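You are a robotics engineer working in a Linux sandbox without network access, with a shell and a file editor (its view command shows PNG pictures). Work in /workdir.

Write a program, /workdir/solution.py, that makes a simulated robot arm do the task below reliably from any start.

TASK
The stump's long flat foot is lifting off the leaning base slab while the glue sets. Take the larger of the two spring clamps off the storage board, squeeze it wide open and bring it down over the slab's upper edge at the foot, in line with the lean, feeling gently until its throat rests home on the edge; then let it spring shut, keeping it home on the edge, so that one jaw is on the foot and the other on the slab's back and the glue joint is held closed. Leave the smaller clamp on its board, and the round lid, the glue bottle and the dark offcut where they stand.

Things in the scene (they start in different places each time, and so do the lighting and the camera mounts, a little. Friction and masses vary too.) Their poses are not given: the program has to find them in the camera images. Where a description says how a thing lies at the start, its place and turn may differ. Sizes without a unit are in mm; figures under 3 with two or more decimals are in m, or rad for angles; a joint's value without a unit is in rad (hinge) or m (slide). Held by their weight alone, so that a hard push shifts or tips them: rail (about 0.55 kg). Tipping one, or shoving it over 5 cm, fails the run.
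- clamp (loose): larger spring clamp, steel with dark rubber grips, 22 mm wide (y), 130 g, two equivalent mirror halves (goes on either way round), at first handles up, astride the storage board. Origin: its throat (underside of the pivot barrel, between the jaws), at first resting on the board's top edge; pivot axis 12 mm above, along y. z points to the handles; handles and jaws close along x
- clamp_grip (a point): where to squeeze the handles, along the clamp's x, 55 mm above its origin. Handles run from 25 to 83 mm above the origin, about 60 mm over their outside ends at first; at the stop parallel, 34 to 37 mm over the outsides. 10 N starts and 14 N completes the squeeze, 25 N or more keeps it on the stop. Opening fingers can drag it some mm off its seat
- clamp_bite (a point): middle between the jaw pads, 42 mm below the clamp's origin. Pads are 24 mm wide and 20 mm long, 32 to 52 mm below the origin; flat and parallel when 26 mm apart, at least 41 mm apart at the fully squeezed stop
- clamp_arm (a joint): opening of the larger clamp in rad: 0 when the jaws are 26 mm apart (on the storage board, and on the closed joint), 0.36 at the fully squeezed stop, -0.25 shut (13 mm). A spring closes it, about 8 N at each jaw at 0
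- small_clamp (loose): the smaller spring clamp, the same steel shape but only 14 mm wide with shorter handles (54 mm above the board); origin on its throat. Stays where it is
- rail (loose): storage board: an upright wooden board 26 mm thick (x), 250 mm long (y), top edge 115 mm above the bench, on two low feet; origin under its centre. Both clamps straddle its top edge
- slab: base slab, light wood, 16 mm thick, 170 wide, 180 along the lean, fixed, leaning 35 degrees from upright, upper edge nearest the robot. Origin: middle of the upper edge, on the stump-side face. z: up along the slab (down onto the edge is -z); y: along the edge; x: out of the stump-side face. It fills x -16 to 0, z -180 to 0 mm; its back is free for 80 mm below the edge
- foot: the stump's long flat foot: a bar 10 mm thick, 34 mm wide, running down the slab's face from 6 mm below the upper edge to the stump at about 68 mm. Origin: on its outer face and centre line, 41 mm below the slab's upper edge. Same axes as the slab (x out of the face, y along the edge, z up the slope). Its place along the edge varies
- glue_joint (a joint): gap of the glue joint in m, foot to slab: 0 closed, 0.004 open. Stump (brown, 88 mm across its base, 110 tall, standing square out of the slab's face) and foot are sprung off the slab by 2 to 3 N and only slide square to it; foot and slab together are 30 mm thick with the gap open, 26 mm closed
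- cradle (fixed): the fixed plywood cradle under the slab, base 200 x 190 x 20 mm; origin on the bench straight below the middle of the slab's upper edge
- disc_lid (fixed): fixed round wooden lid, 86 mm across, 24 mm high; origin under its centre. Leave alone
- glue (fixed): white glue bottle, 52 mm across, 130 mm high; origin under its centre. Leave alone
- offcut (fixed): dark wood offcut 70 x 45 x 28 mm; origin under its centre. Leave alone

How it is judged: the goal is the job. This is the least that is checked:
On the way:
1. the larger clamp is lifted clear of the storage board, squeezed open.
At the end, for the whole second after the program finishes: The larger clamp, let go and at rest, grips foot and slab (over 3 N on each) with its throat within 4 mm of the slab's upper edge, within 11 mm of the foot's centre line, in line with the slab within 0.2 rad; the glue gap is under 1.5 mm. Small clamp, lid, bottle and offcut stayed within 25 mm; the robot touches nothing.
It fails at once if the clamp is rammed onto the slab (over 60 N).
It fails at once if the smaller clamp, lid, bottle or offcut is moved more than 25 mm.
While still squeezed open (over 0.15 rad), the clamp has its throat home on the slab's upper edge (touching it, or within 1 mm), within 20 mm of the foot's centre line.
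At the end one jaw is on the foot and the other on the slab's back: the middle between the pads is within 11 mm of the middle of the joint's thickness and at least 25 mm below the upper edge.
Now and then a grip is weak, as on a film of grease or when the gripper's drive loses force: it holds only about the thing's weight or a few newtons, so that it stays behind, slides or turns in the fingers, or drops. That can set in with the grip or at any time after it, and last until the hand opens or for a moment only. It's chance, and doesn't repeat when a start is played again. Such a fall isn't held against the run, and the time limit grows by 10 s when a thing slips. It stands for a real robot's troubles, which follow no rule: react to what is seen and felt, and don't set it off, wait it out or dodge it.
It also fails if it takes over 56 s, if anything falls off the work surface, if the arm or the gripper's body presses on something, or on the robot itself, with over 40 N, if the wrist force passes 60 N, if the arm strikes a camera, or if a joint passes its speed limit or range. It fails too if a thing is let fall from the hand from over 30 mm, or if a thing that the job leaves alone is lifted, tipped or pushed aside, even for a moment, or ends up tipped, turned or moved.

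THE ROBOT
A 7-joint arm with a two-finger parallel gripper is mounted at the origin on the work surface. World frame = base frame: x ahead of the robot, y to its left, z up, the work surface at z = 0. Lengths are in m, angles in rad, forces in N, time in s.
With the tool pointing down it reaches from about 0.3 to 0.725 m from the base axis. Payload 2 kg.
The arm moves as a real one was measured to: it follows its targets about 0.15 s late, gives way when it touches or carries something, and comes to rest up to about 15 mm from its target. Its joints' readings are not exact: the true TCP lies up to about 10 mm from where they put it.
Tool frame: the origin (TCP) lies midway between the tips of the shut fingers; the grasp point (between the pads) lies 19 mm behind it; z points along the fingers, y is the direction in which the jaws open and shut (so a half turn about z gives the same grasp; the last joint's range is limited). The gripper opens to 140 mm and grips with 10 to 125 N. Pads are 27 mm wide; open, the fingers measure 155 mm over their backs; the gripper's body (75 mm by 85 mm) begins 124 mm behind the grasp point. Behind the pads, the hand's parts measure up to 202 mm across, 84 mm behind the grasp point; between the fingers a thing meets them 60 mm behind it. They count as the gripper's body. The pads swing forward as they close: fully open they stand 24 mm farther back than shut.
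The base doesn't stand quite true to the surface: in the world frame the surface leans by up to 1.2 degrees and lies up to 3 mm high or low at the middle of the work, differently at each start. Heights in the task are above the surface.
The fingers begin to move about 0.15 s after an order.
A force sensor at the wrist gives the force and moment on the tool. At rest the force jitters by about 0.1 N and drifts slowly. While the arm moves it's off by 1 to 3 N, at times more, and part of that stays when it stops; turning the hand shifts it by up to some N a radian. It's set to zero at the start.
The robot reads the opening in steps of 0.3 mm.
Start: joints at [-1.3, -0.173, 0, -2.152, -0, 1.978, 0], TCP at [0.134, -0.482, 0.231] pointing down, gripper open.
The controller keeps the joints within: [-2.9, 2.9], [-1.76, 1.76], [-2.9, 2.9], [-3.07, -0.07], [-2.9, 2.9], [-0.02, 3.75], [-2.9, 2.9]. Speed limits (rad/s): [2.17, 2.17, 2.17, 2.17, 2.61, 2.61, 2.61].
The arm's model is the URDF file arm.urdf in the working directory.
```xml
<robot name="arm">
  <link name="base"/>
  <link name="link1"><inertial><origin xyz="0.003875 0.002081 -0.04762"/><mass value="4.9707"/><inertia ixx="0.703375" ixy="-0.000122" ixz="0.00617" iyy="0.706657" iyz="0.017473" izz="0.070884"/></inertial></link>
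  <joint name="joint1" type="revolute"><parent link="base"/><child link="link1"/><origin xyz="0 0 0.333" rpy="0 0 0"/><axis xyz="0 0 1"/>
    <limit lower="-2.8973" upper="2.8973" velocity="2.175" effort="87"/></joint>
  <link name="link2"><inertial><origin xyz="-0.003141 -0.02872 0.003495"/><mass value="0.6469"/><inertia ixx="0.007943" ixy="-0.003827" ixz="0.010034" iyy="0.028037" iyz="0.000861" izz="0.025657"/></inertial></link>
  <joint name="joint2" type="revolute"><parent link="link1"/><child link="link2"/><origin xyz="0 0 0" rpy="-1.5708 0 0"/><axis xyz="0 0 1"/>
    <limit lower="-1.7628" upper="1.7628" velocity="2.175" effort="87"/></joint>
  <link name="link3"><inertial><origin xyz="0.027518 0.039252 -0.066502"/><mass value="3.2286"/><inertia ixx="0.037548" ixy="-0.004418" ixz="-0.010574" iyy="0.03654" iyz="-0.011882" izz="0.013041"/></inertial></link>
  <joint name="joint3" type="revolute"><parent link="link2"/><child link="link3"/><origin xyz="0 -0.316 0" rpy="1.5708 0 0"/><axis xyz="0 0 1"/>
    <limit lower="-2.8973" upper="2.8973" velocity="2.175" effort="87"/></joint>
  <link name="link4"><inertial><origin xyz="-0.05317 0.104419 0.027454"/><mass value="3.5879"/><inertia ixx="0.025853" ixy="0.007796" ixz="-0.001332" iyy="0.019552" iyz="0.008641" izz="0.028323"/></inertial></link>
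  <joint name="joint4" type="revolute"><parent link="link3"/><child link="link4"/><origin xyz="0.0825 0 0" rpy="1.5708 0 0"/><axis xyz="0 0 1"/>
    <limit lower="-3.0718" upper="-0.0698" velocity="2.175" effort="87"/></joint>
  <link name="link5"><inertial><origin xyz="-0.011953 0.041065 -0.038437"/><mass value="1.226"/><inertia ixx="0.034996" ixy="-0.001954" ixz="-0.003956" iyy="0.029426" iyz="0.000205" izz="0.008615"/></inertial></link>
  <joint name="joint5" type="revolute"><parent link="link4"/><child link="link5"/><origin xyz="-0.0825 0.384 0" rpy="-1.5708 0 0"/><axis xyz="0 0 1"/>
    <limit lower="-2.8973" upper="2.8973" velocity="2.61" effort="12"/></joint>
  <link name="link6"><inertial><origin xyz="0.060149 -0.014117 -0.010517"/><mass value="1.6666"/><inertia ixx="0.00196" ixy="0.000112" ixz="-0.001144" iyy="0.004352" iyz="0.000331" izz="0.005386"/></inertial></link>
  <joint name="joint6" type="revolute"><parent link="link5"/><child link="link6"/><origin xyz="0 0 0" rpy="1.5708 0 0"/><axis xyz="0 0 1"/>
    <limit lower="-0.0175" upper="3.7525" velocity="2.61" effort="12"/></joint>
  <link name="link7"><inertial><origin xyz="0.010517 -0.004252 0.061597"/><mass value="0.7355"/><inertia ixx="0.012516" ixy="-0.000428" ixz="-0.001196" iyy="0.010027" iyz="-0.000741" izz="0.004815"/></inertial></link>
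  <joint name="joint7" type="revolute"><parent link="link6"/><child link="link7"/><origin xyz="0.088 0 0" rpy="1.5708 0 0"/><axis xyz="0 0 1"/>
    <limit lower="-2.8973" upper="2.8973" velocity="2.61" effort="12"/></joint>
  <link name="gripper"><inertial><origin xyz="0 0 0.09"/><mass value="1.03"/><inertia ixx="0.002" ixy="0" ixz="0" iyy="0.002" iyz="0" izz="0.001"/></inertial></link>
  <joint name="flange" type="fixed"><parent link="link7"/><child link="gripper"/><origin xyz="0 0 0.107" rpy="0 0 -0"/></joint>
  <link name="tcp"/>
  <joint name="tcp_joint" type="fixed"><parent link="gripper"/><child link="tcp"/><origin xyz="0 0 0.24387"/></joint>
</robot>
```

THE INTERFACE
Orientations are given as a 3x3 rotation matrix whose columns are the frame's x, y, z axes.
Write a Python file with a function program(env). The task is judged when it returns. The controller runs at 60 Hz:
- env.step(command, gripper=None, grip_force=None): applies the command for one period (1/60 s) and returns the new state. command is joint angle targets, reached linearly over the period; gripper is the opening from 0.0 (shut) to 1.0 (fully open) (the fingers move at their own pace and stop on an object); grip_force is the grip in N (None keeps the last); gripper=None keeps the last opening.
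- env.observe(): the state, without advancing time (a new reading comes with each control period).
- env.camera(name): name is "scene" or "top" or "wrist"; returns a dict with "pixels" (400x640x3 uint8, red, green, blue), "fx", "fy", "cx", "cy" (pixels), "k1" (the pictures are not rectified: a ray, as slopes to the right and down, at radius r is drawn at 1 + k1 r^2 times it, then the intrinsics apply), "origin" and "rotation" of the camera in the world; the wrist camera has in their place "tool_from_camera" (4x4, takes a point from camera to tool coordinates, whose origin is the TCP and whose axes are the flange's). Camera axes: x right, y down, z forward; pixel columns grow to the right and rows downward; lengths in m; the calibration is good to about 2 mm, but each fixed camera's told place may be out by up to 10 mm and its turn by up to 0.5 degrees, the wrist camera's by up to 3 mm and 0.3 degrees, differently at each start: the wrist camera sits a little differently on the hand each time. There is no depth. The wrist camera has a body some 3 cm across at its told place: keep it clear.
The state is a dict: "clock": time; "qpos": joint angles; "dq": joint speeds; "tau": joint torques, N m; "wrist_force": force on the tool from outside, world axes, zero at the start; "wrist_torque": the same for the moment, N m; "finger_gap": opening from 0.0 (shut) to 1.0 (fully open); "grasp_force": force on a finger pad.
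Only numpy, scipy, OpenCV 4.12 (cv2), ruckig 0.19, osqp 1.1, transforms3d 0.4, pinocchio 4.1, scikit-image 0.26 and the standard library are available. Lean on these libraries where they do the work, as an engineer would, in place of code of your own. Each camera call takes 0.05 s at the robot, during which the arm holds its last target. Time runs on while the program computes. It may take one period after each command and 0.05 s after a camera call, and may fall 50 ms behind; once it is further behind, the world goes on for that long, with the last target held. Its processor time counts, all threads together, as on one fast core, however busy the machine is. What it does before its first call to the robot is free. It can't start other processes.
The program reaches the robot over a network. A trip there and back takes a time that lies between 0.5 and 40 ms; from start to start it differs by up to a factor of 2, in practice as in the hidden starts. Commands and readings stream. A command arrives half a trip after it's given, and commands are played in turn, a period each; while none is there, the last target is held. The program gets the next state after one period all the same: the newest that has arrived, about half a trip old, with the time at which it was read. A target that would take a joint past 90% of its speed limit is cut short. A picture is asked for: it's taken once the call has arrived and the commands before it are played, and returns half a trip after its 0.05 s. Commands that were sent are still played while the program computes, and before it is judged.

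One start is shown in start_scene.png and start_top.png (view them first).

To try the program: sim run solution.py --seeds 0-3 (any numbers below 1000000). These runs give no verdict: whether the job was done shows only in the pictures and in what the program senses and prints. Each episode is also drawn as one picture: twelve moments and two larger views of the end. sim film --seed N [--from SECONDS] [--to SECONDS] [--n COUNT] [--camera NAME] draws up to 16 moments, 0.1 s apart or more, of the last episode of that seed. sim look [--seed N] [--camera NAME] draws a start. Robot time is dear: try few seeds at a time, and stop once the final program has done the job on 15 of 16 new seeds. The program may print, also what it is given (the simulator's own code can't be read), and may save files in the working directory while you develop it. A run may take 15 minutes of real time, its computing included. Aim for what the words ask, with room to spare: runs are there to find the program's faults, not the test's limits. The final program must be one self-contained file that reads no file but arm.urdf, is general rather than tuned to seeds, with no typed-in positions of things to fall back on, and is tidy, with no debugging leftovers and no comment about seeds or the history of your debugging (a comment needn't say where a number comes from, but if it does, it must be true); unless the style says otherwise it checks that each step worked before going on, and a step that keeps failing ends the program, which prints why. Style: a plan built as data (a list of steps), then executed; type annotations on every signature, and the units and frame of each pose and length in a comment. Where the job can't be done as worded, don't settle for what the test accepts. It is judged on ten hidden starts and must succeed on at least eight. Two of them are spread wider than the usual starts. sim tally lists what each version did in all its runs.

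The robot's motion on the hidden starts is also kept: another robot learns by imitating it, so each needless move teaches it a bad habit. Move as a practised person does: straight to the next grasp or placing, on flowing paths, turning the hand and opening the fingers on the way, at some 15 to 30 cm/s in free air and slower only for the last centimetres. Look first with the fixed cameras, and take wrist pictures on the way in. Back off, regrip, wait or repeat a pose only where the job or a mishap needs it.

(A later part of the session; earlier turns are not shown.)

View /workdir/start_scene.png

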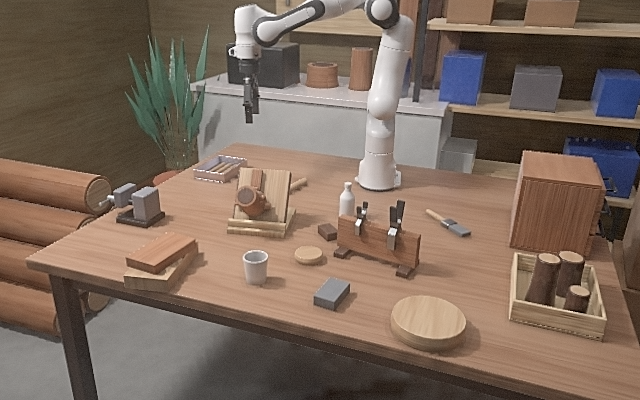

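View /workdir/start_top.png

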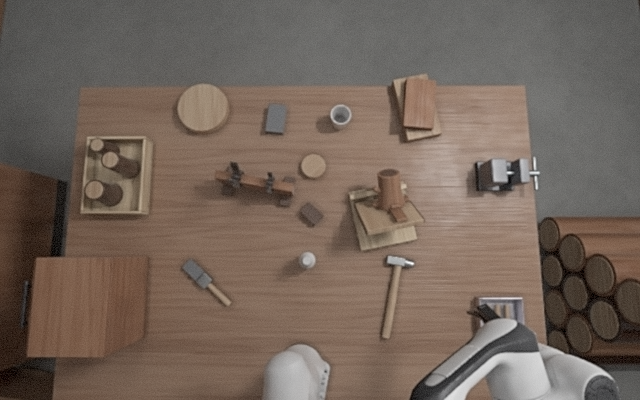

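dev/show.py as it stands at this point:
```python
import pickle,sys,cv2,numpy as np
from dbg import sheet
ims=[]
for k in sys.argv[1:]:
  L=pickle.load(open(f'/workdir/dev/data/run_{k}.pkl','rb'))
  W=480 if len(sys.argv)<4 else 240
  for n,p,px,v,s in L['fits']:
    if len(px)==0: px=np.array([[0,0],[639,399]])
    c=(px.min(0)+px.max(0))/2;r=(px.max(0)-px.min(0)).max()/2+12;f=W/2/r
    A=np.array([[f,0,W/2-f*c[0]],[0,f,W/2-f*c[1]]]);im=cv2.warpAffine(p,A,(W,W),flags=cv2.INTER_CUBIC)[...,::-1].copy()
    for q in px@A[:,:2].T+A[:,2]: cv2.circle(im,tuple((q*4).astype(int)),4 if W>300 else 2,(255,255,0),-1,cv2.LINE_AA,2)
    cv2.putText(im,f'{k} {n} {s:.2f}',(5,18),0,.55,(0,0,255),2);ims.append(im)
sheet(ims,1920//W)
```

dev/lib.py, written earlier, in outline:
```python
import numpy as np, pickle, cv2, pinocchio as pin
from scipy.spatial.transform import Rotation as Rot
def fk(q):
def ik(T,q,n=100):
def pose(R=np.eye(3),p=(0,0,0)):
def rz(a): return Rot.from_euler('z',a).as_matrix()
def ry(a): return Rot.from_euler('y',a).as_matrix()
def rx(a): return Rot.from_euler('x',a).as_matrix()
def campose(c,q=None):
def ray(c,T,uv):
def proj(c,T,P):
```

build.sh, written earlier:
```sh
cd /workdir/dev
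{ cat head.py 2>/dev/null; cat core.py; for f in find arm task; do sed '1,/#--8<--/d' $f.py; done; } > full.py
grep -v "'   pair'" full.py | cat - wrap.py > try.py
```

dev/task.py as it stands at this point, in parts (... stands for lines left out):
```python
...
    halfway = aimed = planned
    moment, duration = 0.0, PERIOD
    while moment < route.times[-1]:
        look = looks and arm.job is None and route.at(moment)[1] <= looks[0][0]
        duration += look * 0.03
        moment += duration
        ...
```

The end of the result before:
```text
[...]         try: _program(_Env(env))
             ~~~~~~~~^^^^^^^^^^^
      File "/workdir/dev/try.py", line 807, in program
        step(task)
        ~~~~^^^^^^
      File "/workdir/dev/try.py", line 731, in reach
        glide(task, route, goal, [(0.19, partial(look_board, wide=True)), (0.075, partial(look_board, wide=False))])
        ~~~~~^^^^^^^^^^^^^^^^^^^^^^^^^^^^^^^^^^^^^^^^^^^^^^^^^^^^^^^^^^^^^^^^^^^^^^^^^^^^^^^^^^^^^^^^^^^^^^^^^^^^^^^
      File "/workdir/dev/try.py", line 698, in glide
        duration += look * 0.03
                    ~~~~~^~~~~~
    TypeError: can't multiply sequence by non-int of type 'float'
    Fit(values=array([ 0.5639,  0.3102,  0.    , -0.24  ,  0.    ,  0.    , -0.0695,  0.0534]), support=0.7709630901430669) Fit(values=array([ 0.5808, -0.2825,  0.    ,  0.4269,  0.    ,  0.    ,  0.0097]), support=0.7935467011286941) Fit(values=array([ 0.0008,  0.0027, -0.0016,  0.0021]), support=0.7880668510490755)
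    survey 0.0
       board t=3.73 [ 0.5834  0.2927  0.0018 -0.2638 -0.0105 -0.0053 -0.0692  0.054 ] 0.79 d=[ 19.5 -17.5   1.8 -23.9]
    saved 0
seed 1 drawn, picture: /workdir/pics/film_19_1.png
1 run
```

```bash
cd /workdir/dev; sed -i 's/look = looks and arm/look = bool(looks) and arm/' task.py; sh build.sh; cd ..; sim run dev/try.py --seeds 1; cd dev; python3 show.py 1
```

View /workdir/dev/z.png

```text
seed 1: ran (14.29 s, 0.55 s of it while the program computed)
  peaks (forces smoothed over 0.04 s; joint_speed as a share of its limit): {'wrist_N': 12.81, 'joint_speed': 0.7}
  printed:
    Fit(values=array([ 0.5639,  0.3102,  0.    , -0.24  ,  0.    ,  0.    , -0.0695,  0.0534]), support=0.7709630901430669) Fit(values=array([ 0.5808, -0.2825,  0.    ,  0.4269,  0.    ,  0.    ,  0.0097]), support=0.7935467011286941) Fit(values=array([ 0.0008,  0.0027, -0.0016,  0.0021]), support=0.7880668510490755)
    survey 0.0
       board t=3.76 [ 0.5833  0.2924  0.0025 -0.2639 -0.0118 -0.0053 -0.0691  0.0539] 0.79 d=[ 19.4 -17.7   2.5 -23.9]
       board t=4.33 [ 0.5823  0.2926  0.0022 -0.2644 -0.0257 -0.0058 -0.0698  0.0525] 0.77 d=[-1.   0.1 -0.2 -0.5]
    reach 5.2917
    squeezed 31 0.032103 51.44787905901353 [ 0.4592 -0.1593  4.377 ] [-1.9    -0.8552 -4.7463]
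    squeeze 5.825
       held t=8.55 [-0.004   0.0007  0.0057  0.02  ] 0.66 d=[-4.   0.7  5.7 20. ]
       slab t=8.60 [ 0.5881 -0.2992 -0.0105  0.3976  0.0044  0.0189  0.0101] 0.8 d=[-12.1   1.1 -10.5 -29.3]
       held t=9.11 [-0.004   0.0007  0.0064  0.022 ] 0.65 d=[-4.   0.7  6.4 22. ]
       slab t=9.12 [ 0.5904 -0.2984 -0.0083  0.4006  0.0003  0.0149  0.01  ] 0.77 d=[2.3 0.8 2.2 3. ]
    carry 9.475
    contact 0.010228464607706867 [ 0.782  -1.0392 12.3113] [0.1323 0.0892 6.2392]
    pressed [ 0.6939 -1.45   12.4892] [-0.9426  3.0614  7.1022]
    seat 10.6083
    shut 0.0522 [ 1.0811 -2.0238  7.1662] [0.988  0.3238 5.9373]
    release 11.8917
    withdraw 12.9917
    saved 1
seed 1 drawn, picture: /workdir/pics/film_20_1.png
1 run
```

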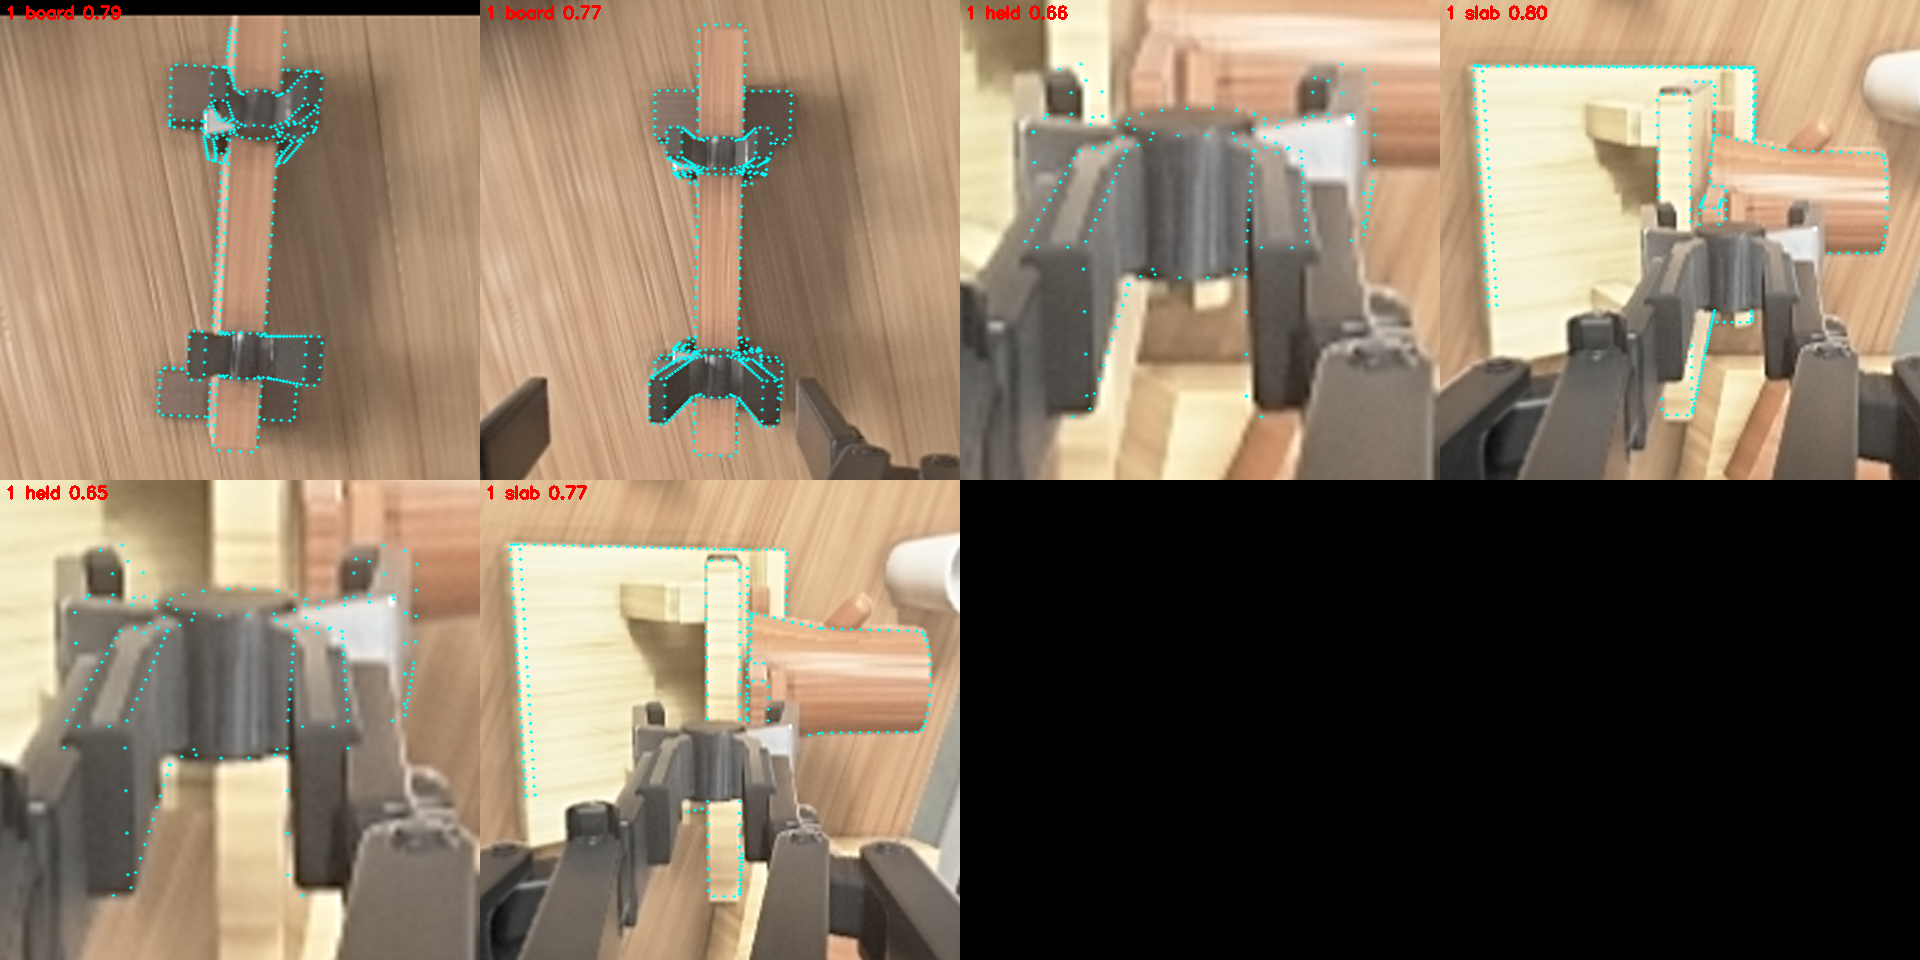

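View /workdir/pics/film_20_1.png

```bash
cd /workdir/dev; cat > lg.py <<'E'
from lib import *
import sys
L=pickle.load(open(f'/workdir/dev/data/run_{sys.argv[1]}.pkl','rb'))
a,b,st=float(sys.argv[2]),float(sys.argv[3]),int(sys.argv[4])
np.set_printoptions(precision=1)
for c,g,s in L['log'][::st]:
    if a<=s['clock']<=b:
        T=fk(s['qpos']);v=pin.computeFrameJacobian(M,D,s['qpos'],F,pin.LOCAL_WORLD_ALIGNED)@s['dq']
        print('%.2f'%s['clock'],T[:3,3]*1e3,'v%4.0f'%(1e3*np.linalg.norm(v[:3])),'vt',v[:3]@T[:3,:3]*1e3,'Ft',s['wrist_force']@T[:3,:3],'Mt',s['wrist_torque']@T[:3,:3]*100,'g %.1f %.1f gf %.1f'%(g*140,s['finger_gap']*140,s['grasp_force']))
for n,r,b,a in L['pics']: print(n,b['clock'],a['clock'])
E
python3 lg.py 1 0 14 4
```

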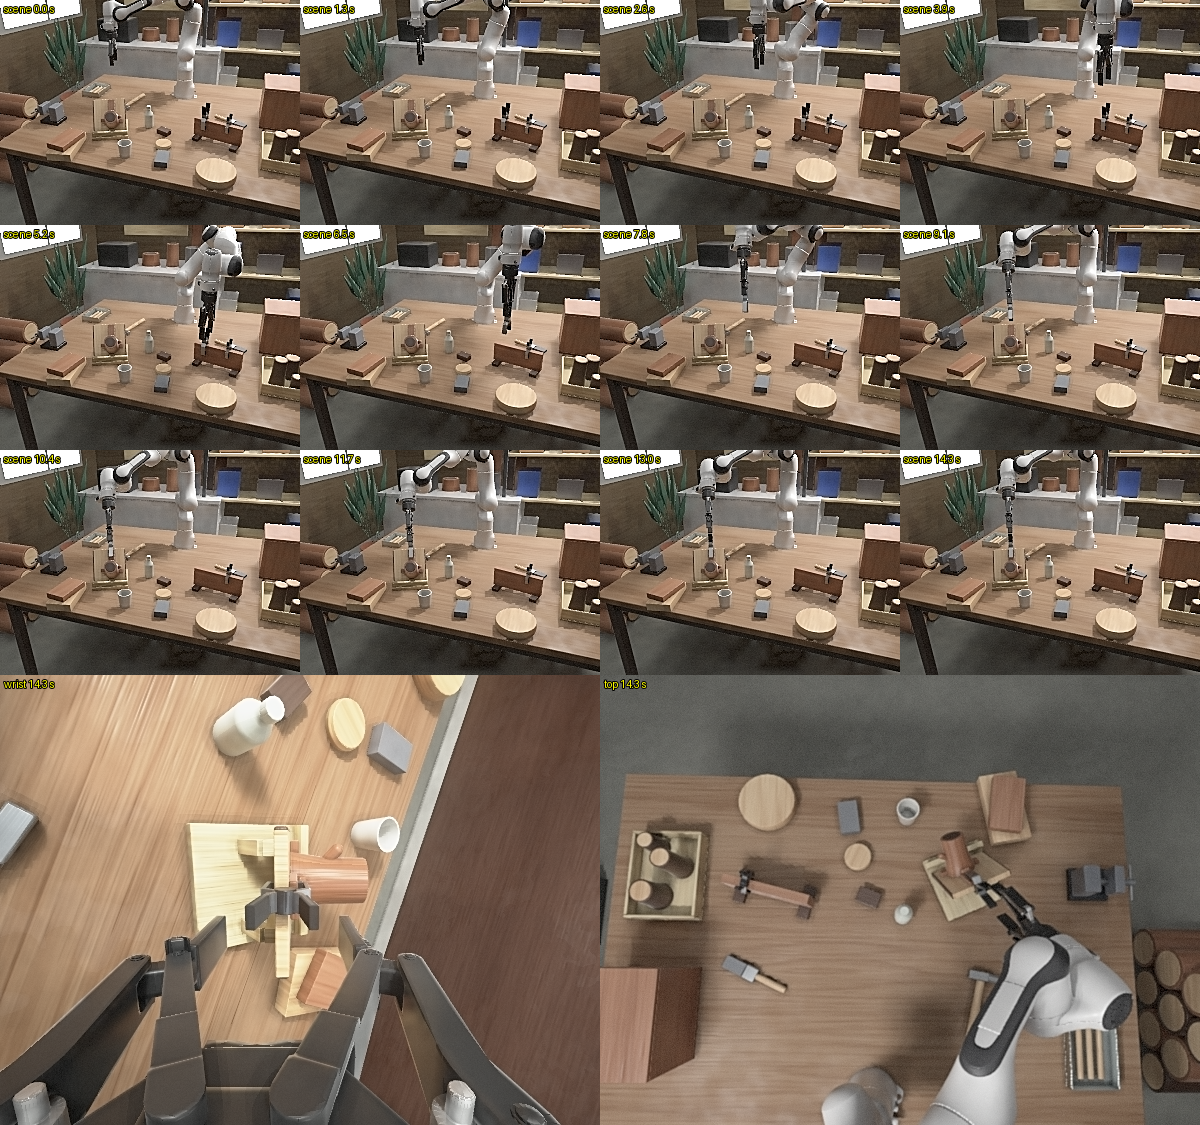

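```text
0.73 [ 133.7 -481.6  229.4] v   0 vt [-0.3 -0.3 -0.3] Ft [-0.2  0.  -0. ] Mt [-0.5 -0.3  0. ] g 95.0 139.9 gf 0.0
0.80 [ 133.7 -481.6  229.4] v   1 vt [-0.8  0.1  0.3] Ft [-0.1 -0.1 -0. ] Mt [-0.2 -1.3 -0.3] g 95.0 139.9 gf 0.0
0.87 [ 133.9 -481.3  229.3] v  17 vt [-10.2 -12.    5.4] Ft [0.1 0.6 0. ] Mt [-6.2  2.8  0.3] g 95.0 139.9 gf 0.0
0.93 [ 135.4 -479.7  229.3] v  58 vt [-33.3 -47.5  -6.6] Ft [0.5 2.1 1.2] Mt [-19.7  15.7   1.2] g 95.0 128.2 gf 0.0
1.00 [ 139.4 -474.4  230.8] v 152 vt [ -91.4 -113.6  -42.1] Ft [1.9 2.  0.3] Mt [-24.8  20.7   1.5] g 95.0 111.4 gf 0.0
1.07 [ 146.7 -463.9  235.1] v 249 vt [-151.8 -179.   -84.3] Ft [1.4 2.8 0.9] Mt [-17.5  21.1   0.7] g 95.0 96.3 gf 0.0
1.13 [ 156.2 -448.7  241.6] v 316 vt [-205.7 -214.8 -105.9] Ft [0.5 2.  1. ] Mt [-9.5 17.6  1.1] g 95.0 95.0 gf 0.0
1.20 [ 166.3 -430.4  249. ] v 346 vt [-239.1 -224.1 -110.1] Ft [ 0.5 -0.1  0.7] Mt [ 1.8  9.2 -0.4] g 95.0 95.0 gf 0.0
1.27 [ 176.  -411.4  256.2] v 323 vt [-230.2 -201.9 -102.1] Ft [-1.1 -1.5 -0.9] Mt [10.6 -3.3  0.1] g 95.0 95.0 gf 0.0
1.33 [ 184.3 -394.2  262.6] v 284 vt [-204.1 -175.8  -90.6] Ft [-0.3 -1.8 -1.2] Mt [ 8.7 -6.8 -0.2] g 95.0 95.0 gf 0.0
1.40 [ 192.1 -378.8  268.3] v 264 vt [-186.8 -167.2  -83. ] Ft [-0.7 -1.1  0.2] Mt [ 1.4 -3.8 -0.7] g 95.0 95.0 gf 0.0
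1.47 [ 200.2 -363.9  273.3] v 269 vt [-190.2 -178.4  -67.4] Ft [-1.2 -0.4  0.8] Mt [-6.7 -0.1 -0.2] g 95.0 95.0 gf 0.0
1.53 [ 209.4 -348.3  277.1] v 287 vt [-201.9 -197.4  -51.8] Ft [-1.   1.2 -0.7] Mt [-7.4 -0.2 -0.9] g 95.0 95.0 gf 0.0
1.60 [ 219.7 -331.8  280.2] v 301 vt [-212.4 -209.5  -43.5] Ft [-2.3  1.   1.6] Mt [-2.5  2.5  0.3] g 95.0 95.0 gf 0.0
1.67 [ 230.3 -314.9  283.1] v 304 vt [-218.  -207.4  -43.7] Ft [-1.9  1.4  0.3] Mt [2.7 1.8 0.1] g 95.0 95.0 gf 0.0
1.73 [ 240.5 -297.9  286.1] v 297 vt [-220.1 -193.4  -48.1] Ft [-0.8 -0.1  0.9] Mt [ 7.6  1.1 -0. ] g 95.0 95.0 gf 0.0
1.80 [ 249.9 -281.2  289.4] v 288 vt [-220.4 -178.2  -50.7] Ft [-1.5  0.7 -1.6] Mt [ 5.6 -0.2  0.3] g 95.0 95.0 gf 0.0
1.87 [ 258.8 -264.6  292.7] v 284 vt [-222.3 -169.9  -48.2] Ft [-0.5  0.3 -3.6] Mt [ 4.   0.6 -0.3] g 95.0 95.0 gf 0.0
1.93 [ 267.6 -248.1  295.7] v 286 vt [-226.2 -170.2  -41.7] Ft [-0.5 -1.6  0.3] Mt [1.  0.2 0.1] g 95.0 95.0 gf 0.0
2.00 [ 276.8 -231.4  298.1] v 292 vt [-231.6 -174.   -32.9] Ft [-0.3  0.3  0.6] Mt [-0.1  2.3 -1.6] g 95.0 95.0 gf 0.0
2.07 [ 286.4 -214.5  300.1] v 295 vt [-234.5 -176.4  -28.3] Ft [-0.6  0.7 -0.1] Mt [-0.5 -1.8 -0.1] g 95.0 95.0 gf 0.0
2.13 [ 296.2 -197.5  301.4] v 293 vt [-237.6 -171.4  -14.3] Ft [-2.4  1.6  0.2] Mt [ 5.4 -0.6  0.1] g 95.0 95.0 gf 0.0
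2.20 [ 305.8 -180.7  302.1] v 289 vt [-238.3 -162.4  -12.4] Ft [-1.2 -1.4  1.8] Mt [ 4.1 -2.8 -0.5] g 95.0 95.0 gf 0.0
2.27 [ 315.1 -164.   303. ] v 286 vt [-238.2 -157.   -18.1] Ft [ 0.1 -1.3 -0.8] Mt [ 4.4 -2.   0.6] g 95.0 95.0 gf 0.0
2.33 [ 324.5 -147.4  304.4] v 287 vt [-240.6 -155.4  -23.8] Ft [ 0.2 -0.  -0.5] Mt [ 3.5 -1.7 -0.4] g 95.0 95.0 gf 0.0
2.40 [ 334.1 -130.8  305.9] v 290 vt [-244.8 -153.7  -23.6] Ft [ 1.3 -0.2 -1.8] Mt [ 2.5 -0.5  0.5] g 95.0 95.0 gf 0.0
2.47 [ 343.8 -114.   307.1] v 293 vt [-250.5 -150.4  -16.9] Ft [ 0.9  0.1 -0.1] Mt [3.7 0.2 0.6] g 95.0 95.0 gf 0.0
2.53 [353.5 -97.1 308. ] v 293 vt [-254.6 -144.4   -9.3] Ft [-1.4  0.9 -0.6] Mt [ 5.3 -1.4  1.3] g 95.0 95.0 gf 0.0
2.60 [363.1 -80.1 308.3] v 293 vt [-257.3 -141.    -2.6] Ft [-1.   1.  -0.9] Mt [ 5.4 -3.3  0.2] g 95.0 95.0 gf 0.0
2.67 [372.8 -63.1 308.3] v 292 vt [-257.6 -137.7   -0.3] Ft [-0.4  0.1 -2. ] Mt [ 5.3 -2.4  0.6] g 95.0 95.0 gf 0.0
2.73 [382.4 -46.3 308.2] v 290 vt [-259.1 -130.4    0.4] Ft [ 0.9  0.5 -1.2] Mt [ 7.6 -2.7  1. ] g 95.0 95.0 gf 0.0
2.80 [391.8 -29.5 308.1] v 289 vt [-262.  -122.3   -1. ] Ft [ 0.8  0.5 -1.7] Mt [ 8.  -1.6  0.6] g 95.0 95.0 gf 0.0
2.87 [400.9 -12.5 308.2] v 289 vt [-265.6 -113.7   -1.1] Ft [-1.1 -0.   0.3] Mt [ 7.9 -0.1  0.9] g 95.0 95.0 gf 0.0
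2.93 [409.8   4.6 308.1] v 289 vt [-269.2 -103.9    1.5] Ft [ 0.3  1.2 -1.5] Mt [8.  0.5 0.7] g 95.0 95.0 gf 0.0
3.00 [418.3  21.8 307.9] v 287 vt [-269.   -99.9    4.3] Ft [0.9 1.7 0.3] Mt [ 6.4 -2.8 -0.4] g 95.0 95.0 gf 0.0
3.07 [427.3  38.8 307.4] v 292 vt [-271.1 -107.6    8.5] Ft [0.6 1.3 0.5] Mt [ 7.1 -2.9 -0.1] g 95.0 95.0 gf 0.0
3.13 [437.   55.7 306.6] v 291 vt [-269.6 -109.5   12.8] Ft [ 0.3  1.6 -1.1] Mt [ 8.6 -4.7 -0.3] g 95.0 95.0 gf 0.0
3.20 [446.8  72.7 305.6] v 299 vt [-278.5 -106.4   16.5] Ft [-0.1 -1.5  1.7] Mt [ 8.3 -2.3  0.7] g 95.0 95.0 gf 0.0
3.27 [456.6  90.1 304.4] v 295 vt [-277.4  -98.9   18.8] Ft [-0.5  0.2  1. ] Mt [ 9.9 -4.9  0.9] g 95.0 95.0 gf 0.0
3.33 [466.  106.9 303.1] v 285 vt [-268.4  -93.5   19.5] Ft [0.4 1.5 1.5] Mt [ 9.9 -5.1  1.2] g 95.0 95.0 gf 0.0
3.40 [475.3 123.3 301.8] v 282 vt [-266.6  -91.2   19.7] Ft [ 1.1 -0.4 -0.3] Mt [ 9.5 -2.4  0.9] g 95.0 95.0 gf 0.0
3.47 [484.7 139.7 300.4] v 286 vt [-270.9  -87.5   23.1] Ft [ 0.1  0.3 -0.4] Mt [11.1 -3.4  0.1] g 95.0 95.0 gf 0.0
3.53 [493.9 156.3 298.6] v 288 vt [-273.9  -82.9   28.8] Ft [1.  3.6 0.5] Mt [10.9 -4.2  0.7] g 95.0 95.0 gf 0.0
3.60 [503.1 173.  296.4] v 284 vt [-270.4  -79.3   36.7] Ft [0.5 0.2 1.8] Mt [ 9.4 -8.   1.1] g 95.0 95.0 gf 0.0
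3.73 [517.6 197.8 291.7] v 159 vt [-148.2  -52.6   23.2] Ft [-4.  -0.7  2.5] Mt [ 12.6 -44.2   0.7] g 95.0 95.0 gf 0.0
3.79 [522.  204.  292.1] v  89 vt [-74.8 -39.3 -26.8] Ft [-0.9  0.3  0.4] Mt [-0.4 -7.8  2.2] g 95.0 95.0 gf 0.0
3.86 [526.2 208.8 294.3] v 101 vt [-64.5 -68.9 -36.8] Ft [0.9 0.6 0.7] Mt [ 7.7  6.8 -3.1] g 95.0 95.0 gf 0.0
3.92 [531.6 213.9 297. ] v 141 vt [-128.7  -41.8  -39.6] Ft [2.2 0.6 1.6] Mt [23.2 22.4 -1.2] g 95.0 95.0 gf 0.0
3.99 [535.9 223.4 300.1] v 193 vt [-186.4  -25.9  -43.8] Ft [0.6 3.4 1. ] Mt [-6.8  9.7  0.9] g 95.0 95.0 gf 0.0
4.06 [543.1 236.1 303.6] v 274 vt [-261.8  -79.9  -15. ] Ft [ 1.4 -0.4 -5.4] Mt [21.9 48.9 -1.1] g 95.0 95.0 gf 0.0
4.12 [550.5 249.5 295.8] v 318 vt [-110.4  -16.3  297.6] Ft [-3.3 -3.7 -9.8] Mt [ 87.  -58.1  -2.5] g 95.0 95.0 gf 0.0
4.19 [550.3 252.5 269.8] v 460 vt [ 51.8  -5.8 456.8] Ft [-0.9  1.6 -1.6] Mt [  0.4 -24.   -1.1] g 95.0 95.0 gf 0.0
4.33 [557.3 231.6 216. ] v 360 vt [ 167.7 -160.3  275.4] Ft [ 0.2 -0.3  2.7] Mt [14.4  0.5  1. ] g 95.0 95.0 gf 0.0
4.39 [563.9 219.6 202.6] v 214 vt [ 118.3 -126.7  125.6] Ft [ 1.4 -0.4  2. ] Mt [21.9  2.8  0.6] g 95.0 95.0 gf 0.0
4.46 [567.6 215.9 198.2] v  46 vt [-34.4 -16.9  25.7] Ft [ 3.  -1.5  0.7] Mt [34.1 22.5  0.3] g 95.0 95.0 gf 0.0
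4.53 [567.8 221.7 197.3] v 129 vt [-116.4   56.2    1.4] Ft [-0.4 -2.3 -0.5] Mt [22.5 -8.5  1.2] g 95.0 95.0 gf 0.0
4.59 [565.  230.  196.1] v 133 vt [-102.8   80.9   26. ] Ft [-0.1  0.4 -1.9] Mt [  3.7 -24.9   0. ] g 95.0 95.0 gf 0.0
4.66 [562.1 235.4 192.6] v  93 vt [-34.4  38.8  77.8] Ft [-1.8  0.9 -1.3] Mt [-13.6 -39.9   0.7] g 95.0 95.0 gf 0.0
4.72 [561. 235. 186.] v 127 vt [ 44.3  -8.2 118.3] Ft [-1.2  0.8 -1.7] Mt [ -4.4 -31.4   2. ] g 95.0 95.0 gf 0.0
4.79 [561.3 230.5 177.8] v 147 vt [ 70.5 -32.  124.5] Ft [ 0.4  1.  -0.3] Mt [  5.5 -13.5   1.1] g 95.0 95.0 gf 0.0
4.86 [562.3 225.9 170.4] v 110 vt [ 44.5 -28.8  96.3] Ft [ 0.6 -0.3  0.7] Mt [13.4  2.4  1.1] g 95.0 95.0 gf 0.0
4.92 [563.1 224.3 165.5] v  55 vt [-8.9 -7.6 53.4] Ft [ 1.6 -0.2  1.6] Mt [19.7  4.7  0.8] g 95.0 95.0 gf 0.0
4.99 [563.4 226.2 163. ] v  57 vt [-48.7  12.3  26.2] Ft [ 1.2 -0.1 -0.5] Mt [16.6 -6.   1.2] g 95.0 95.0 gf 0.0
5.06 [563.1 229.8 161.5] v  57 vt [-50.1  21.9  16.5] Ft [0.1 1.2 0. ] Mt [  9.3 -14.3   1.5] g 95.0 95.0 gf 0.0
5.12 [562.7 232.5 160.2] v  35 vt [-23.5  11.5  22.9] Ft [-0.6  0.3 -1. ] Mt [  3.1 -23.    0.2] g 95.0 95.0 gf 0.0
5.19 [562.6 232.8 158.2] v  40 vt [14.6 -8.3 35.8] Ft [-0.9  0.5 -1. ] Mt [  4.2 -26.1   1.1] g 95.0 95.0 gf 0.0
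5.26 [562.9 230.7 155.9] v  50 vt [ 35.  -14.1  32.7] Ft [-1.   0.9  1. ] Mt [  4.6 -15.6   0.9] g 95.0 95.0 gf 0.0
5.33 [563.2 228.2 154.1] v  40 vt [ 31.1 -12.1  22.6] Ft [ 0.4  0.9 -0.3] Mt [  7.4 -10.2   2.2] g 0.0 95.0 gf 0.0
5.39 [563.3 226.7 153.2] v  17 vt [13.8 -8.4  4.5] Ft [1.  0.8 1. ] Mt [ 2.9 -4.5  2.1] g 0.0 95.0 gf 0.0
5.46 [563.6 226.2 153.3] v   6 vt [-4.5  2.5 -2.1] Ft [0.8 0.4 0.1] Mt [ 5.1 -6.1  1.7] g 0.0 94.2 gf 0.0
5.53 [563.8 226.7 153.6] v  13 vt [-10.   -3.1  -7.6] Ft [ 0.2  0.  -0.2] Mt [  8.5 -12.3  -0.2] g 0.0 78.8 gf 0.0
5.59 [564.  227.5 154. ] v  21 vt [-16.9  10.6  -5.4] Ft [ 0.8  4.4 -2.9] Mt [-127.4   11.2   -3. ] g 0.0 62.4 gf 1.6
5.66 [565.6 229.2 156.8] v  91 vt [-45.2 -41.2 -67.9] Ft [ 1.4  2.2 -6.9] Mt [-95.1  34.   -1.9] g 0.0 45.9 gf 8.4
5.72 [565.9 231.  159.8] v  39 vt [-28.9 -11.2 -24.4] Ft [ 0.2 -0.5 -2.3] Mt [34.5  2.1 -2.6] g 0.0 32.1 gf 50.8
5.79 [565.5 231.  159.7] v   2 vt [-0.9  0.5 -1.8] Ft [ 0.3 -0.5 -4.3] Mt [ 39.4 -38.9   4.4] g 0.0 32.1 gf 51.5
5.86 [565.5 231.  159.7] v   1 vt [ 1.1 -0.6 -0.4] Ft [-0.2 -0.6 -4.1] Mt [ 35.  -35.3   2.3] g 0.0 32.1 gf 51.4
5.92 [565.5 231.  159.7] v   1 vt [ 0.3 -0.4  0.1] Ft [-0.2 -0.4 -4.4] Mt [ 35.  -35.1   2.9] g 0.0 32.1 gf 51.4
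5.99 [565.6 230.9 159.7] v   1 vt [ 0.2  0.4 -1.1] Ft [-0.2  0.2 -2.8] Mt [ 25.8 -43.4   3. ] g 0.0 32.1 gf 51.3
6.06 [565.8 230.9 160.8] v  34 vt [  2.4   7.1 -33.1] Ft [ 0.1 -0.2  2.9] Mt [ 10.9 -16.2   0.2] g 0.0 32.1 gf 50.8
6.12 [565.3 230.6 166.2] v 135 vt [  11.8    6.1 -134. ] Ft [-0.7  0.5  5.1] Mt [  6.9 -12.1   1.8] g 0.0 32.1 gf 50.8
6.19 [565.2 230.1 179.4] v 261 vt [   8.9  -13.2 -260.2] Ft [-1.6  1.2  4.9] Mt [ 1.1 -9.6  1.6] g 0.0 32.1 gf 50.8
6.26 [566.4 230.1 200.1] v 355 vt [  -3.1  -26.5 -353.6] Ft [-1.1  0.1  1.8] Mt [10.4 -9.8  1.3] g 0.0 32.1 gf 50.8
6.33 [567.5 230.4 224.9] v 380 vt [   1.6  -16.8 -379.5] Ft [0.5 1.2 2.7] Mt [ 10.3 -14.2   0.6] g 0.0 32.1 gf 50.8
6.39 [567.7 230.4 248.8] v 333 vt [   8.6   -0.6 -332.7] Ft [-1.1  0.9 -0.3] Mt [ 11.7 -10.1   2.1] g 0.0 32.1 gf 50.8
6.46 [566.6 230.5 268.1] v 243 vt [   5.6   19.  -242.6] Ft [ 0.3 -0.2 -0.3] Mt [10.3 -6.8  0.2] g 0.0 32.1 gf 50.8
6.53 [564.9 230.5 281.2] v 158 vt [  15.5   18.  -156.3] Ft [-0.4  0.3 -0.6] Mt [ -5.7 -21.5  -0.2] g 0.0 32.1 gf 50.8
6.59 [564.1 228.  290. ] v 132 vt [  73.   -18.1 -109.1] Ft [-1.9  1.3  0.8] Mt [ -8.6 -39.2   0.3] g 0.0 32.1 gf 50.8
6.66 [564.4 220.2 297.4] v 198 vt [ 154.7  -49.8 -113.7] Ft [-1.9  1.3  1.8] Mt [-10.  -48.1   0.6] g 0.0 32.1 gf 50.8
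6.72 [564.6 206.3 306. ] v 292 vt [ 253.9  -53.5 -134. ] Ft [-1.5  0.1  1. ] Mt [  6.3 -53.6   0.6] g 0.0 32.1 gf 50.8
6.79 [562.1 187.1 315.6] v 353 vt [ 325.1  -14.  -136.6] Ft [-1.8  1.1  2.5] Mt [  6.  -32.5   0.2] g 0.0 32.1 gf 50.8
6.86 [557.6 165.8 324. ] v 342 vt [ 326.6   -7.1 -101.8] Ft [-1.7  0.1  0.3] Mt [-9.7  0.1 -0.4] g 0.0 32.1 gf 50.8
6.92 [554.2 145.3 329.4] v 305 vt [298.7 -18.2 -58.1] Ft [ 0.2  2.8 -0. ] Mt [-16.2   7.5   0. ] g 0.0 32.1 gf 50.8
6.99 [551.9 125.9 332. ] v 279 vt [278.2 -13.  -22.9] Ft [1.3 0.4 0.6] Mt [-15.7  21.3   0.1] g 0.0 32.1 gf 50.8
7.06 [549.7 108.2 332.6] v 256 vt [256.4   3.3  -2.3] Ft [0.6 0.3 1.4] Mt [-23.7   8.9   0.5] g 0.0 32.1 gf 50.8
7.12 [547.4  91.4 332.4] v 257 vt [257.1   7.4  -5. ] Ft [-2.5  1.5 -0.1] Mt [-34.4  -4.1   0.6] g 0.0 32.1 gf 50.8
7.19 [545.4  73.5 332.9] v 284 vt [283.    4.9 -26.1] Ft [-2.   1.4  2.4] Mt [-39.   -9.1  -1. ] g 0.0 32.1 gf 50.8
7.26 [543.5  53.7 334.8] v 314 vt [310.4   6.2 -46.2] Ft [0.2 0.5 1.9] Mt [-44.4  -7.4  -0.9] g 0.0 32.1 gf 50.8
7.33 [541.4  32.6 337.2] v 323 vt [318.4  16.2 -50.5] Ft [1.2 1.5 0.1] Mt [-50.8   6.3   0.7] g 0.0 32.1 gf 50.8
7.39 [539.3  11.8 339.1] v 306 vt [301.9  28.3 -38. ] Ft [1.6 1.5 0.5] Mt [-58.9  13.5   0.1] g 0.0 32.1 gf 50.8
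7.46 [537.2  -7.7 339.8] v 283 vt [279.8  39.3 -21. ] Ft [ 0.6 -0.8 -1.2] Mt [-66.   15.4  -0.5] g 0.0 32.1 gf 50.8
7.53 [535.3 -25.9 339.3] v 270 vt [265.8  45.5 -13.1] Ft [0.8 2.  1.2] Mt [-74.7  11.6   0.2] g 0.0 32.1 gf 50.8
7.59 [533.6 -43.9 338.4] v 274 vt [268.1  52.1 -19.3] Ft [-0.2  1.6  1.7] Mt [-81.1   7.8  -1.2] g 0.0 32.1 gf 50.9
7.66 [531.9 -62.5 338.1] v 288 vt [279.4  59.7 -34.7] Ft [ 0.8  1.8 -0. ] Mt [-87.9   7.1  -0.7] g 0.0 32.1 gf 50.9
7.72 [529.9 -82.  338.3] v 301 vt [288.9  69.2 -49.6] Ft [ 0.3 -0.   0.7] Mt [-93.1   7.5  -1.6] g 0.0 32.1 gf 50.9
7.79 [ 527.7 -102.1  338.9] v 305 vt [289.1  79.3 -55.5] Ft [ 0.8  1.5 -1.7] Mt [-102.3   10.    -1.4] g 0.0 32.1 gf 50.9
7.86 [ 525.3 -122.1  339.2] v 300 vt [281.9  87.9 -52.8] Ft [-0.9  2.   0.9] Mt [-109.6   12.5   -1.4] g 0.0 32.1 gf 50.9
7.92 [ 523.1 -141.6  338.8] v 290 vt [270.9  92.4 -46. ] Ft [ 0.9  0.9 -1. ] Mt [-116.4   10.7   -0.8] g 0.0 32.1 gf 50.9
7.99 [ 521.  -160.7  337.4] v 286 vt [262.3 109.6 -32.8] Ft [-1.1  0.7 -1.2] Mt [-120.6   11.8   -0.7] g 0.0 32.1 gf 50.9
8.06 [ 518.9 -179.4  335.6] v 284 vt [258.9 108.8 -39.1] Ft [-3.5  1.6  1. ] Mt [-131.1    6.5   -1.3] g 0.0 32.1 gf 50.9
8.12 [ 517.  -198.1  334.3] v 282 vt [257.1 105.1 -51. ] Ft [-0.   0.   1.8] Mt [-134.6    3.9   -1.2] g 0.0 32.1 gf 50.9
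8.19 [ 515.7 -217.5  333.7] v 299 vt [275.1 101.1 -58.8] Ft [-2.2  1.1  2.4] Mt [-139.1    1.8   -1.2] g 0.0 32.1 gf 50.9
8.26 [ 515.  -237.8  333.2] v 310 vt [285.3 106.9 -55.7] Ft [0.  1.4 0.4] Mt [-138.6    3.1   -0.8] g 0.0 32.1 gf 50.9
8.32 [ 514.4 -258.2  331.9] v 300 vt [273.  117.6 -43.6] Ft [-1.4  1.6  0.1] Mt [-142.2    6.8   -1.3] g 0.0 32.1 gf 50.9
8.39 [ 513.6 -277.2  329.4] v 278 vt [247.1 125.2 -27.7] Ft [ 0.9  0.8 -0.5] Mt [-148.3   10.4   -1.4] g 0.0 32.1 gf 50.9
8.46 [ 512.7 -294.1  325.9] v 240 vt [209.  118.1  -8.1] Ft [0.9 1.7 0.9] Mt [-158.7   16.9   -1.2] g 0.0 32.1 gf 50.9
8.58 [ 512.7 -319.   317.7] v 190 vt [162.7  95.5  21.6] Ft [-0.3  1.4  1.3] Mt [-163.1   12.6   -0.5] g 0.0 32.1 gf 50.9
8.65 [ 513.7 -328.   312.9] v 121 vt [90.5 61.  52.2] Ft [ 1.6  2.3 -0.7] Mt [-169.5   34.9   -1.7] g 0.0 32.1 gf 50.9
8.72 [ 515.4 -330.8  307. ] v 111 vt [ 12.5  45.1 100.9] Ft [ 2.1  1.6 -0.4] Mt [-148.8   35.1    0.1] g 0.0 32.1 gf 50.9
8.78 [ 517.3 -328.8  298.2] v 172 vt [-42.2  49.8 159.3] Ft [2.3 0.7 0. ] Mt [-149.3   27.5   -0. ] g 0.0 32.1 gf 50.9
8.85 [ 519.3 -323.8  287. ] v 192 vt [-63.6  39.1 176.6] Ft [1.3 1.1 1.1] Mt [-158.8    4.2   -2. ] g 0.0 32.1 gf 50.9
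8.92 [ 521.4 -318.7  277.2] v 139 vt [-44.9  25.5 129.2] Ft [-2.2  2.   2.4] Mt [-148.4  -13.6   -2.4] g 0.0 32.1 gf 50.9
8.98 [ 522.6 -316.2  270.7] v  75 vt [-10.   29.8  68.1] Ft [-1.3  0.6  2.3] Mt [-145.2  -16.7   -2.1] g 0.0 32.1 gf 50.9
9.11 [ 522.9 -317.9  265.2] v  38 vt [24.3 14.3 25.5] Ft [ 0.3  1.2 -0.3] Mt [-150.8    4.4   -1.9] g 0.0 32.1 gf 50.9
9.18 [ 524.  -318.8  262.6] v  49 vt [11.2 14.  45.7] Ft [-0.1  0.6  0.9] Mt [-149.     4.4   -1.4] g 0.0 32.1 gf 50.9
9.24 [ 525.9 -318.1  259. ] v  79 vt [-6.  -5.4 78.3] Ft [ 0.2  0.8 -0.1] Mt [-157.1    7.7   -1.3] g 0.0 32.1 gf 50.9
9.31 [ 529.5 -315.7  254.6] v 105 vt [-19.  -24.5  99.9] Ft [-0.   1.1  0.9] Mt [-154.5    5.6    0.1] g 0.0 32.1 gf 50.9
9.38 [ 533.8 -312.4  250.1] v 104 vt [-19.  -28.4  97.9] Ft [0.6 1.8 0.6] Mt [-147.3    0.4   -1.6] g 0.0 32.1 gf 50.9
9.44 [ 537.6 -309.8  246.2] v  77 vt [ -8.1 -15.7  75.2] Ft [-0.6  0.2  0.9] Mt [-142.5   -1.5   -2.7] g 0.0 32.1 gf 50.9
9.51 [ 540.  -308.6  243.1] v  48 vt [ 5.4  1.2 47.3] Ft [-0.5  0.6  1.4] Mt [-140.6   -2.9   -1.8] g 0.0 32.1 gf 50.9
9.57 [ 541.  -308.9  240.9] v  25 vt [14.  14.3 15.1] Ft [-1.  -0.1  1.1] Mt [-147.9   -5.6   -1.4] g 0.0 32.1 gf 50.9
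9.64 [ 541.2 -309.7  239.5] v  27 vt [11.  11.3 21.4] Ft [0.1 1.1 0.2] Mt [-148.5    4.4   -1. ] g 0.0 32.1 gf 50.9
9.71 [ 542.2 -309.6  237.4] v  46 vt [ 0.8 -6.1 45.4] Ft [-0.3  0.3 -0.6] Mt [-132.4    3.4    0.5] g 0.0 32.1 gf 50.8
9.78 [ 544.6 -308.2  234.6] v  74 vt [-10.5 -12.6  72.1] Ft [ 0.2  1.  -1.1] Mt [-140.1    5.9    0.6] g 0.0 32.1 gf 50.8
9.84 [ 547.8 -306.   230.7] v  89 vt [-13.9 -15.9  86.3] Ft [ 0.4 -0.  -0.4] Mt [-127.9    2.1    0.4] g 0.0 32.1 gf 50.8
9.91 [ 551.1 -303.8  226.5] v  82 vt [-7.4 -6.6 81.8] Ft [-0.4  0.6  0.9] Mt [-139.5   -0.1   -0.8] g 0.0 32.1 gf 50.9
9.97 [ 553.6 -302.5  222.3] v  67 vt [ 2.8 -0.5 67.2] Ft [-0.7  0.4  1.2] Mt [-114.5   -4.8   -0.3] g 0.0 32.1 gf 50.8
10.04 [ 555.8 -302.1  219.2] v  50 vt [10.   0.6 48.8] Ft [ 0.3 -1.1  0.6] Mt [-104.    -6.3    0.1] g 0.0 32.1 gf 50.7
10.11 [ 557.5 -302.1  216.7] v  41 vt [ 9.5  1.1 40.2] Ft [-0.3 -0.6 -0.4] Mt [-100.9   -5.7    0.5] g 0.0 32.1 gf 50.6
10.18 [ 559.  -301.9  214.4] v  41 vt [ 6.1 -0.3 40.8] Ft [-0.4 -0.8 -0.2] Mt [-101.2   -2.9   -0.3] g 0.0 32.1 gf 50.6
10.24 [ 560.6 -301.5  212.1] v  44 vt [ 0.6 -2.4 44.4] Ft [ 0.1 -0.5 -0.5] Mt [-101.5    1.7    0.5] g 0.0 32.1 gf 50.6
10.31 [ 562.3 -300.6  209.6] v  48 vt [-4.7 -0.7 47.9] Ft [ 0.7 -0.7  0.5] Mt [-110.7    3.8    0.5] g 0.0 32.1 gf 50.6
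10.38 [ 563.5 -300.4  208. ] v   6 vt [-1.4  3.4 -4.6] Ft [ -2.8   1.7 -10.7] Mt [-187.  -137.5   -2.7] g 0.0 32.1 gf 51.2
10.44 [ 563.5 -300.5  207.9] v   1 vt [ 0.8  0.8 -0.1] Ft [ -3.2   0.9 -10.3] Mt [-171.1 -139.1   -1.5] g 0.0 32.1 gf 51.0
10.51 [ 563.4 -300.6  208.1] v   2 vt [ 0.1 -1.  -1.3] Ft [-3.2  1.  -6.3] Mt [-165.7 -135.9   -0.9] g 0.0 32.1 gf 50.5
10.57 [ 563.4 -300.6  208.1] v   1 vt [ 0.3  0.1 -0.5] Ft [-3.2  1.2 -6.4] Mt [-159.3 -128.9   -1.7] g 0.0 32.1 gf 50.5
10.64 [ 563.4 -300.5  208. ] v   1 vt [ 0.4 -0.4 -0. ] Ft [-2.9  0.7 -7.1] Mt [-142.6 -127.7   -0.7] g 32.7 32.1 gf 50.6
10.71 [ 563.4 -300.5  208. ] v   0 vt [ 0.2  0.4 -0. ] Ft [-3.1  0.4 -7.2] Mt [-140.8 -125.5   -1. ] g 35.0 32.1 gf 50.6
10.78 [ 563.4 -300.5  208. ] v   1 vt [-0.1  0.4  0.4] Ft [-3.   0.6 -7.1] Mt [-139.7 -126.6   -1.5] g 37.4 32.1 gf 50.6
10.84 [ 563.3 -300.4  207.8] v  12 vt [-4.6  9.6  5.7] Ft [-0.4  0.2 -1.3] Mt [-137.1  -10.7   -0.2] g 39.8 34.2 gf 17.7
10.91 [ 563.3 -299.9  206.6] v  18 vt [12.1 -1.6 12.9] Ft [-0.3 -1.5 -4.3] Mt [-54.   -5.5  -0.6] g 42.1 36.5 gf 8.5
10.97 [ 564.1 -300.3  206.3] v  11 vt [ 5.3 -4.2  8.8] Ft [-0.5 -0.9 -5.6] Mt [-88.6 -21.8   0.2] g 44.5 38.6 gf 8.1
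11.04 [ 564.7 -300.4  206. ] v   8 vt [ 1.5 -2.   7.8] Ft [-0.5  0.1 -5.7] Mt [-107.2  -25.3   -0.9] g 46.8 41.2 gf 7.9
11.11 [ 564.9 -300.2  205.7] v   9 vt [-2.1  0.4  8.5] Ft [-0.6 -0.4 -4.2] Mt [-93.3 -16.5  -0.1] g 49.2 43.6 gf 7.5
11.18 [ 565.2 -300.   205.2] v  10 vt [-0.7 -1.2  9.8] Ft [-0.2 -0.8 -4.5] Mt [-74.1 -11.9  -0.3] g 51.5 45.9 gf 7.2
11.24 [ 565.8 -299.9  204.7] v  12 vt [ 3.7 -2.8 10.7] Ft [-0.7 -0.6 -5.5] Mt [-78.4 -18.3   1.7] g 53.9 48.3 gf 7.2
11.31 [ 566.3 -299.9  204.2] v  10 vt [ 1.5 -1.9  9.7] Ft [-0.7 -0.6 -5.9] Mt [-78.3 -22.2  -0.4] g 56.2 50.6 gf 7.1
11.38 [ 566.7 -299.6  203.8] v  12 vt [-2.8 -0.7 11.3] Ft [-0.2 -1.5 -4.9] Mt [-68.8 -14.8  -0. ] g 58.0 53.0 gf 6.7
11.44 [ 567.1 -299.3  203.2] v  13 vt [-1.9 -1.5 12.9] Ft [ 0.4 -0.4 -4.3] Mt [-68.2  -7.1   0.6] g 63.7 55.3 gf 6.1
11.51 [ 567.8 -299.1  202.5] v  17 vt [ 3.9 -1.7 15.9] Ft [ 0.4 -0.8 -4.7] Mt [-65.4  -9.3  -0.5] g 69.4 57.7 gf 5.9
11.57 [ 568.3 -298.9  201.2] v  41 vt [-12.6   8.1  38.3] Ft [-0.1  0.2 -1.2] Mt [-117.1    0.5   -0.2] g 75.1 61.1 gf 0.0
11.64 [ 569.1 -297.6  198.5] v  57 vt [-37.7  12.5  41.5] Ft [ 1.6 -0.1  1.1] Mt [-116.5   23.2   -2.1] g 80.7 66.8 gf 0.0
11.71 [ 568.9 -297.8  198.2] v  24 vt [ 15.2   2.3 -18.3] Ft [ 0.4  0.4 -0.5] Mt [-112.8    1.2    0.3] g 85.0 72.6 gf 0.0
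11.78 [ 568.9 -298.1  198.3] v  10 vt [-3.8 -0.4  8.9] Ft [-1.1  0.2  0.1] Mt [-122.2  -15.3   -1.6] g 85.0 78.0 gf 0.0
11.84 [ 568.8 -297.8  197.7] v   8 vt [-0.9  6.3  4.9] Ft [ 0.5  0.4 -0.8] Mt [-122.3    1.6    0.4] g 85.0 83.8 gf 0.0
11.91 [ 568.8 -297.8  197.6] v   3 vt [ 2.8  0.5 -2. ] Ft [-0.1 -0.3 -0.4] Mt [-114.1    0.6   -0.7] g 85.0 85.1 gf 0.0
11.97 [ 568.8 -297.8  197.5] v   3 vt [-2.6 -0.5  1.4] Ft [ 0.4  0.1 -0.3] Mt [-117.6    2.2   -1.1] g 85.0 85.1 gf 0.0
12.04 [ 568.7 -298.   197.8] v  16 vt [  9.5  -1.1 -13.2] Ft [ 0.  -0.1  1. ] Mt [-121.8   -7.6    0.1] g 85.0 85.1 gf 0.0
12.11 [ 568.1 -300.2  200.1] v  82 vt [ 35.9  -1.9 -73.6] Ft [-0.3  0.3  2.9] Mt [-118.5   -0.4    0.3] g 85.0 85.1 gf 0.0
12.18 [ 565.  -303.5  206.5] v 158 vt [  22.4   -5.6 -156.5] Ft [-0.9  0.4  1.8] Mt [-122.1   -1.     0.3] g 85.0 85.1 gf 0.0
12.24 [ 559.2 -307.2  217.4] v 222 vt [  21.6   -9.4 -221.1] Ft [-0.6 -0.4  0.2] Mt [-121.4   -3.1   -0.4] g 85.0 85.1 gf 0.0
12.31 [ 552.2 -311.3  230.2] v 226 vt [  12.6   -9.1 -225.7] Ft [ 0.6 -0.2  0.1] Mt [-119.1    4.     0.3] g 85.0 85.1 gf 0.0
12.38 [ 545.2 -313.7  241.7] v 181 vt [ -21.5   -5.6 -179.9] Ft [ 1.   0.7 -1.6] Mt [-120.2    6.    -0. ] g 85.0 85.1 gf 0.0
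12.44 [ 539.4 -313.5  249.7] v 117 vt [ -42.1   -1.3 -109.1] Ft [ 0.4  0.  -2.3] Mt [-122.5   -3.1    0.6] g 85.0 85.1 gf 0.0
12.51 [ 536.  -312.4  253.9] v  49 vt [-26.   -2.8 -41.2] Ft [-1.1 -0.5 -3.2] Mt [-118.2   -7.    -1. ] g 85.0 85.1 gf 0.0
12.57 [ 534.9 -311.8  254.7] v  11 vt [-4.7  8.7  4.1] Ft [-0.6 -0.8 -1.2] Mt [-114.4   -5.9   -0.9] g 85.0 85.1 gf 0.0
12.64 [ 534.4 -312.   254.2] v  12 vt [ 4.7 10.6 -4.2] Ft [-0.5 -0.2 -0. ] Mt [-120.1   -4.5    0.4] g 85.0 85.1 gf 0.0
12.71 [ 533.8 -312.9  254.3] v  19 vt [ 11.5   9.8 -11.4] Ft [-0.  -0.2 -0.9] Mt [-120.5   -3.4   -0.8] g 85.0 85.1 gf 0.0
12.78 [ 533.4 -313.9  254.7] v  15 vt [  9.3   2.5 -11.8] Ft [-0.2  0.4 -0.6] Mt [-123.7   -0.1   -0.3] g 85.0 85.1 gf 0.0
12.84 [ 533.4 -314.4  255.4] v  13 vt [ 4.6 -8.  -9. ] Ft [-0.2  0.  -0.2] Mt [-122.9   -0.2   -0.3] g 85.0 85.1 gf 0.0
top 0.0 0.0583
scene 0.0583 0.1083
wrist 0.1083 0.1667
wrist 3.6167 3.675
wrist 4.2417 4.3083
wrist 8.4583 8.5167
wrist 9.0333 9.0917
scene 12.875 12.9333
wrist 12.9333 12.9917
```

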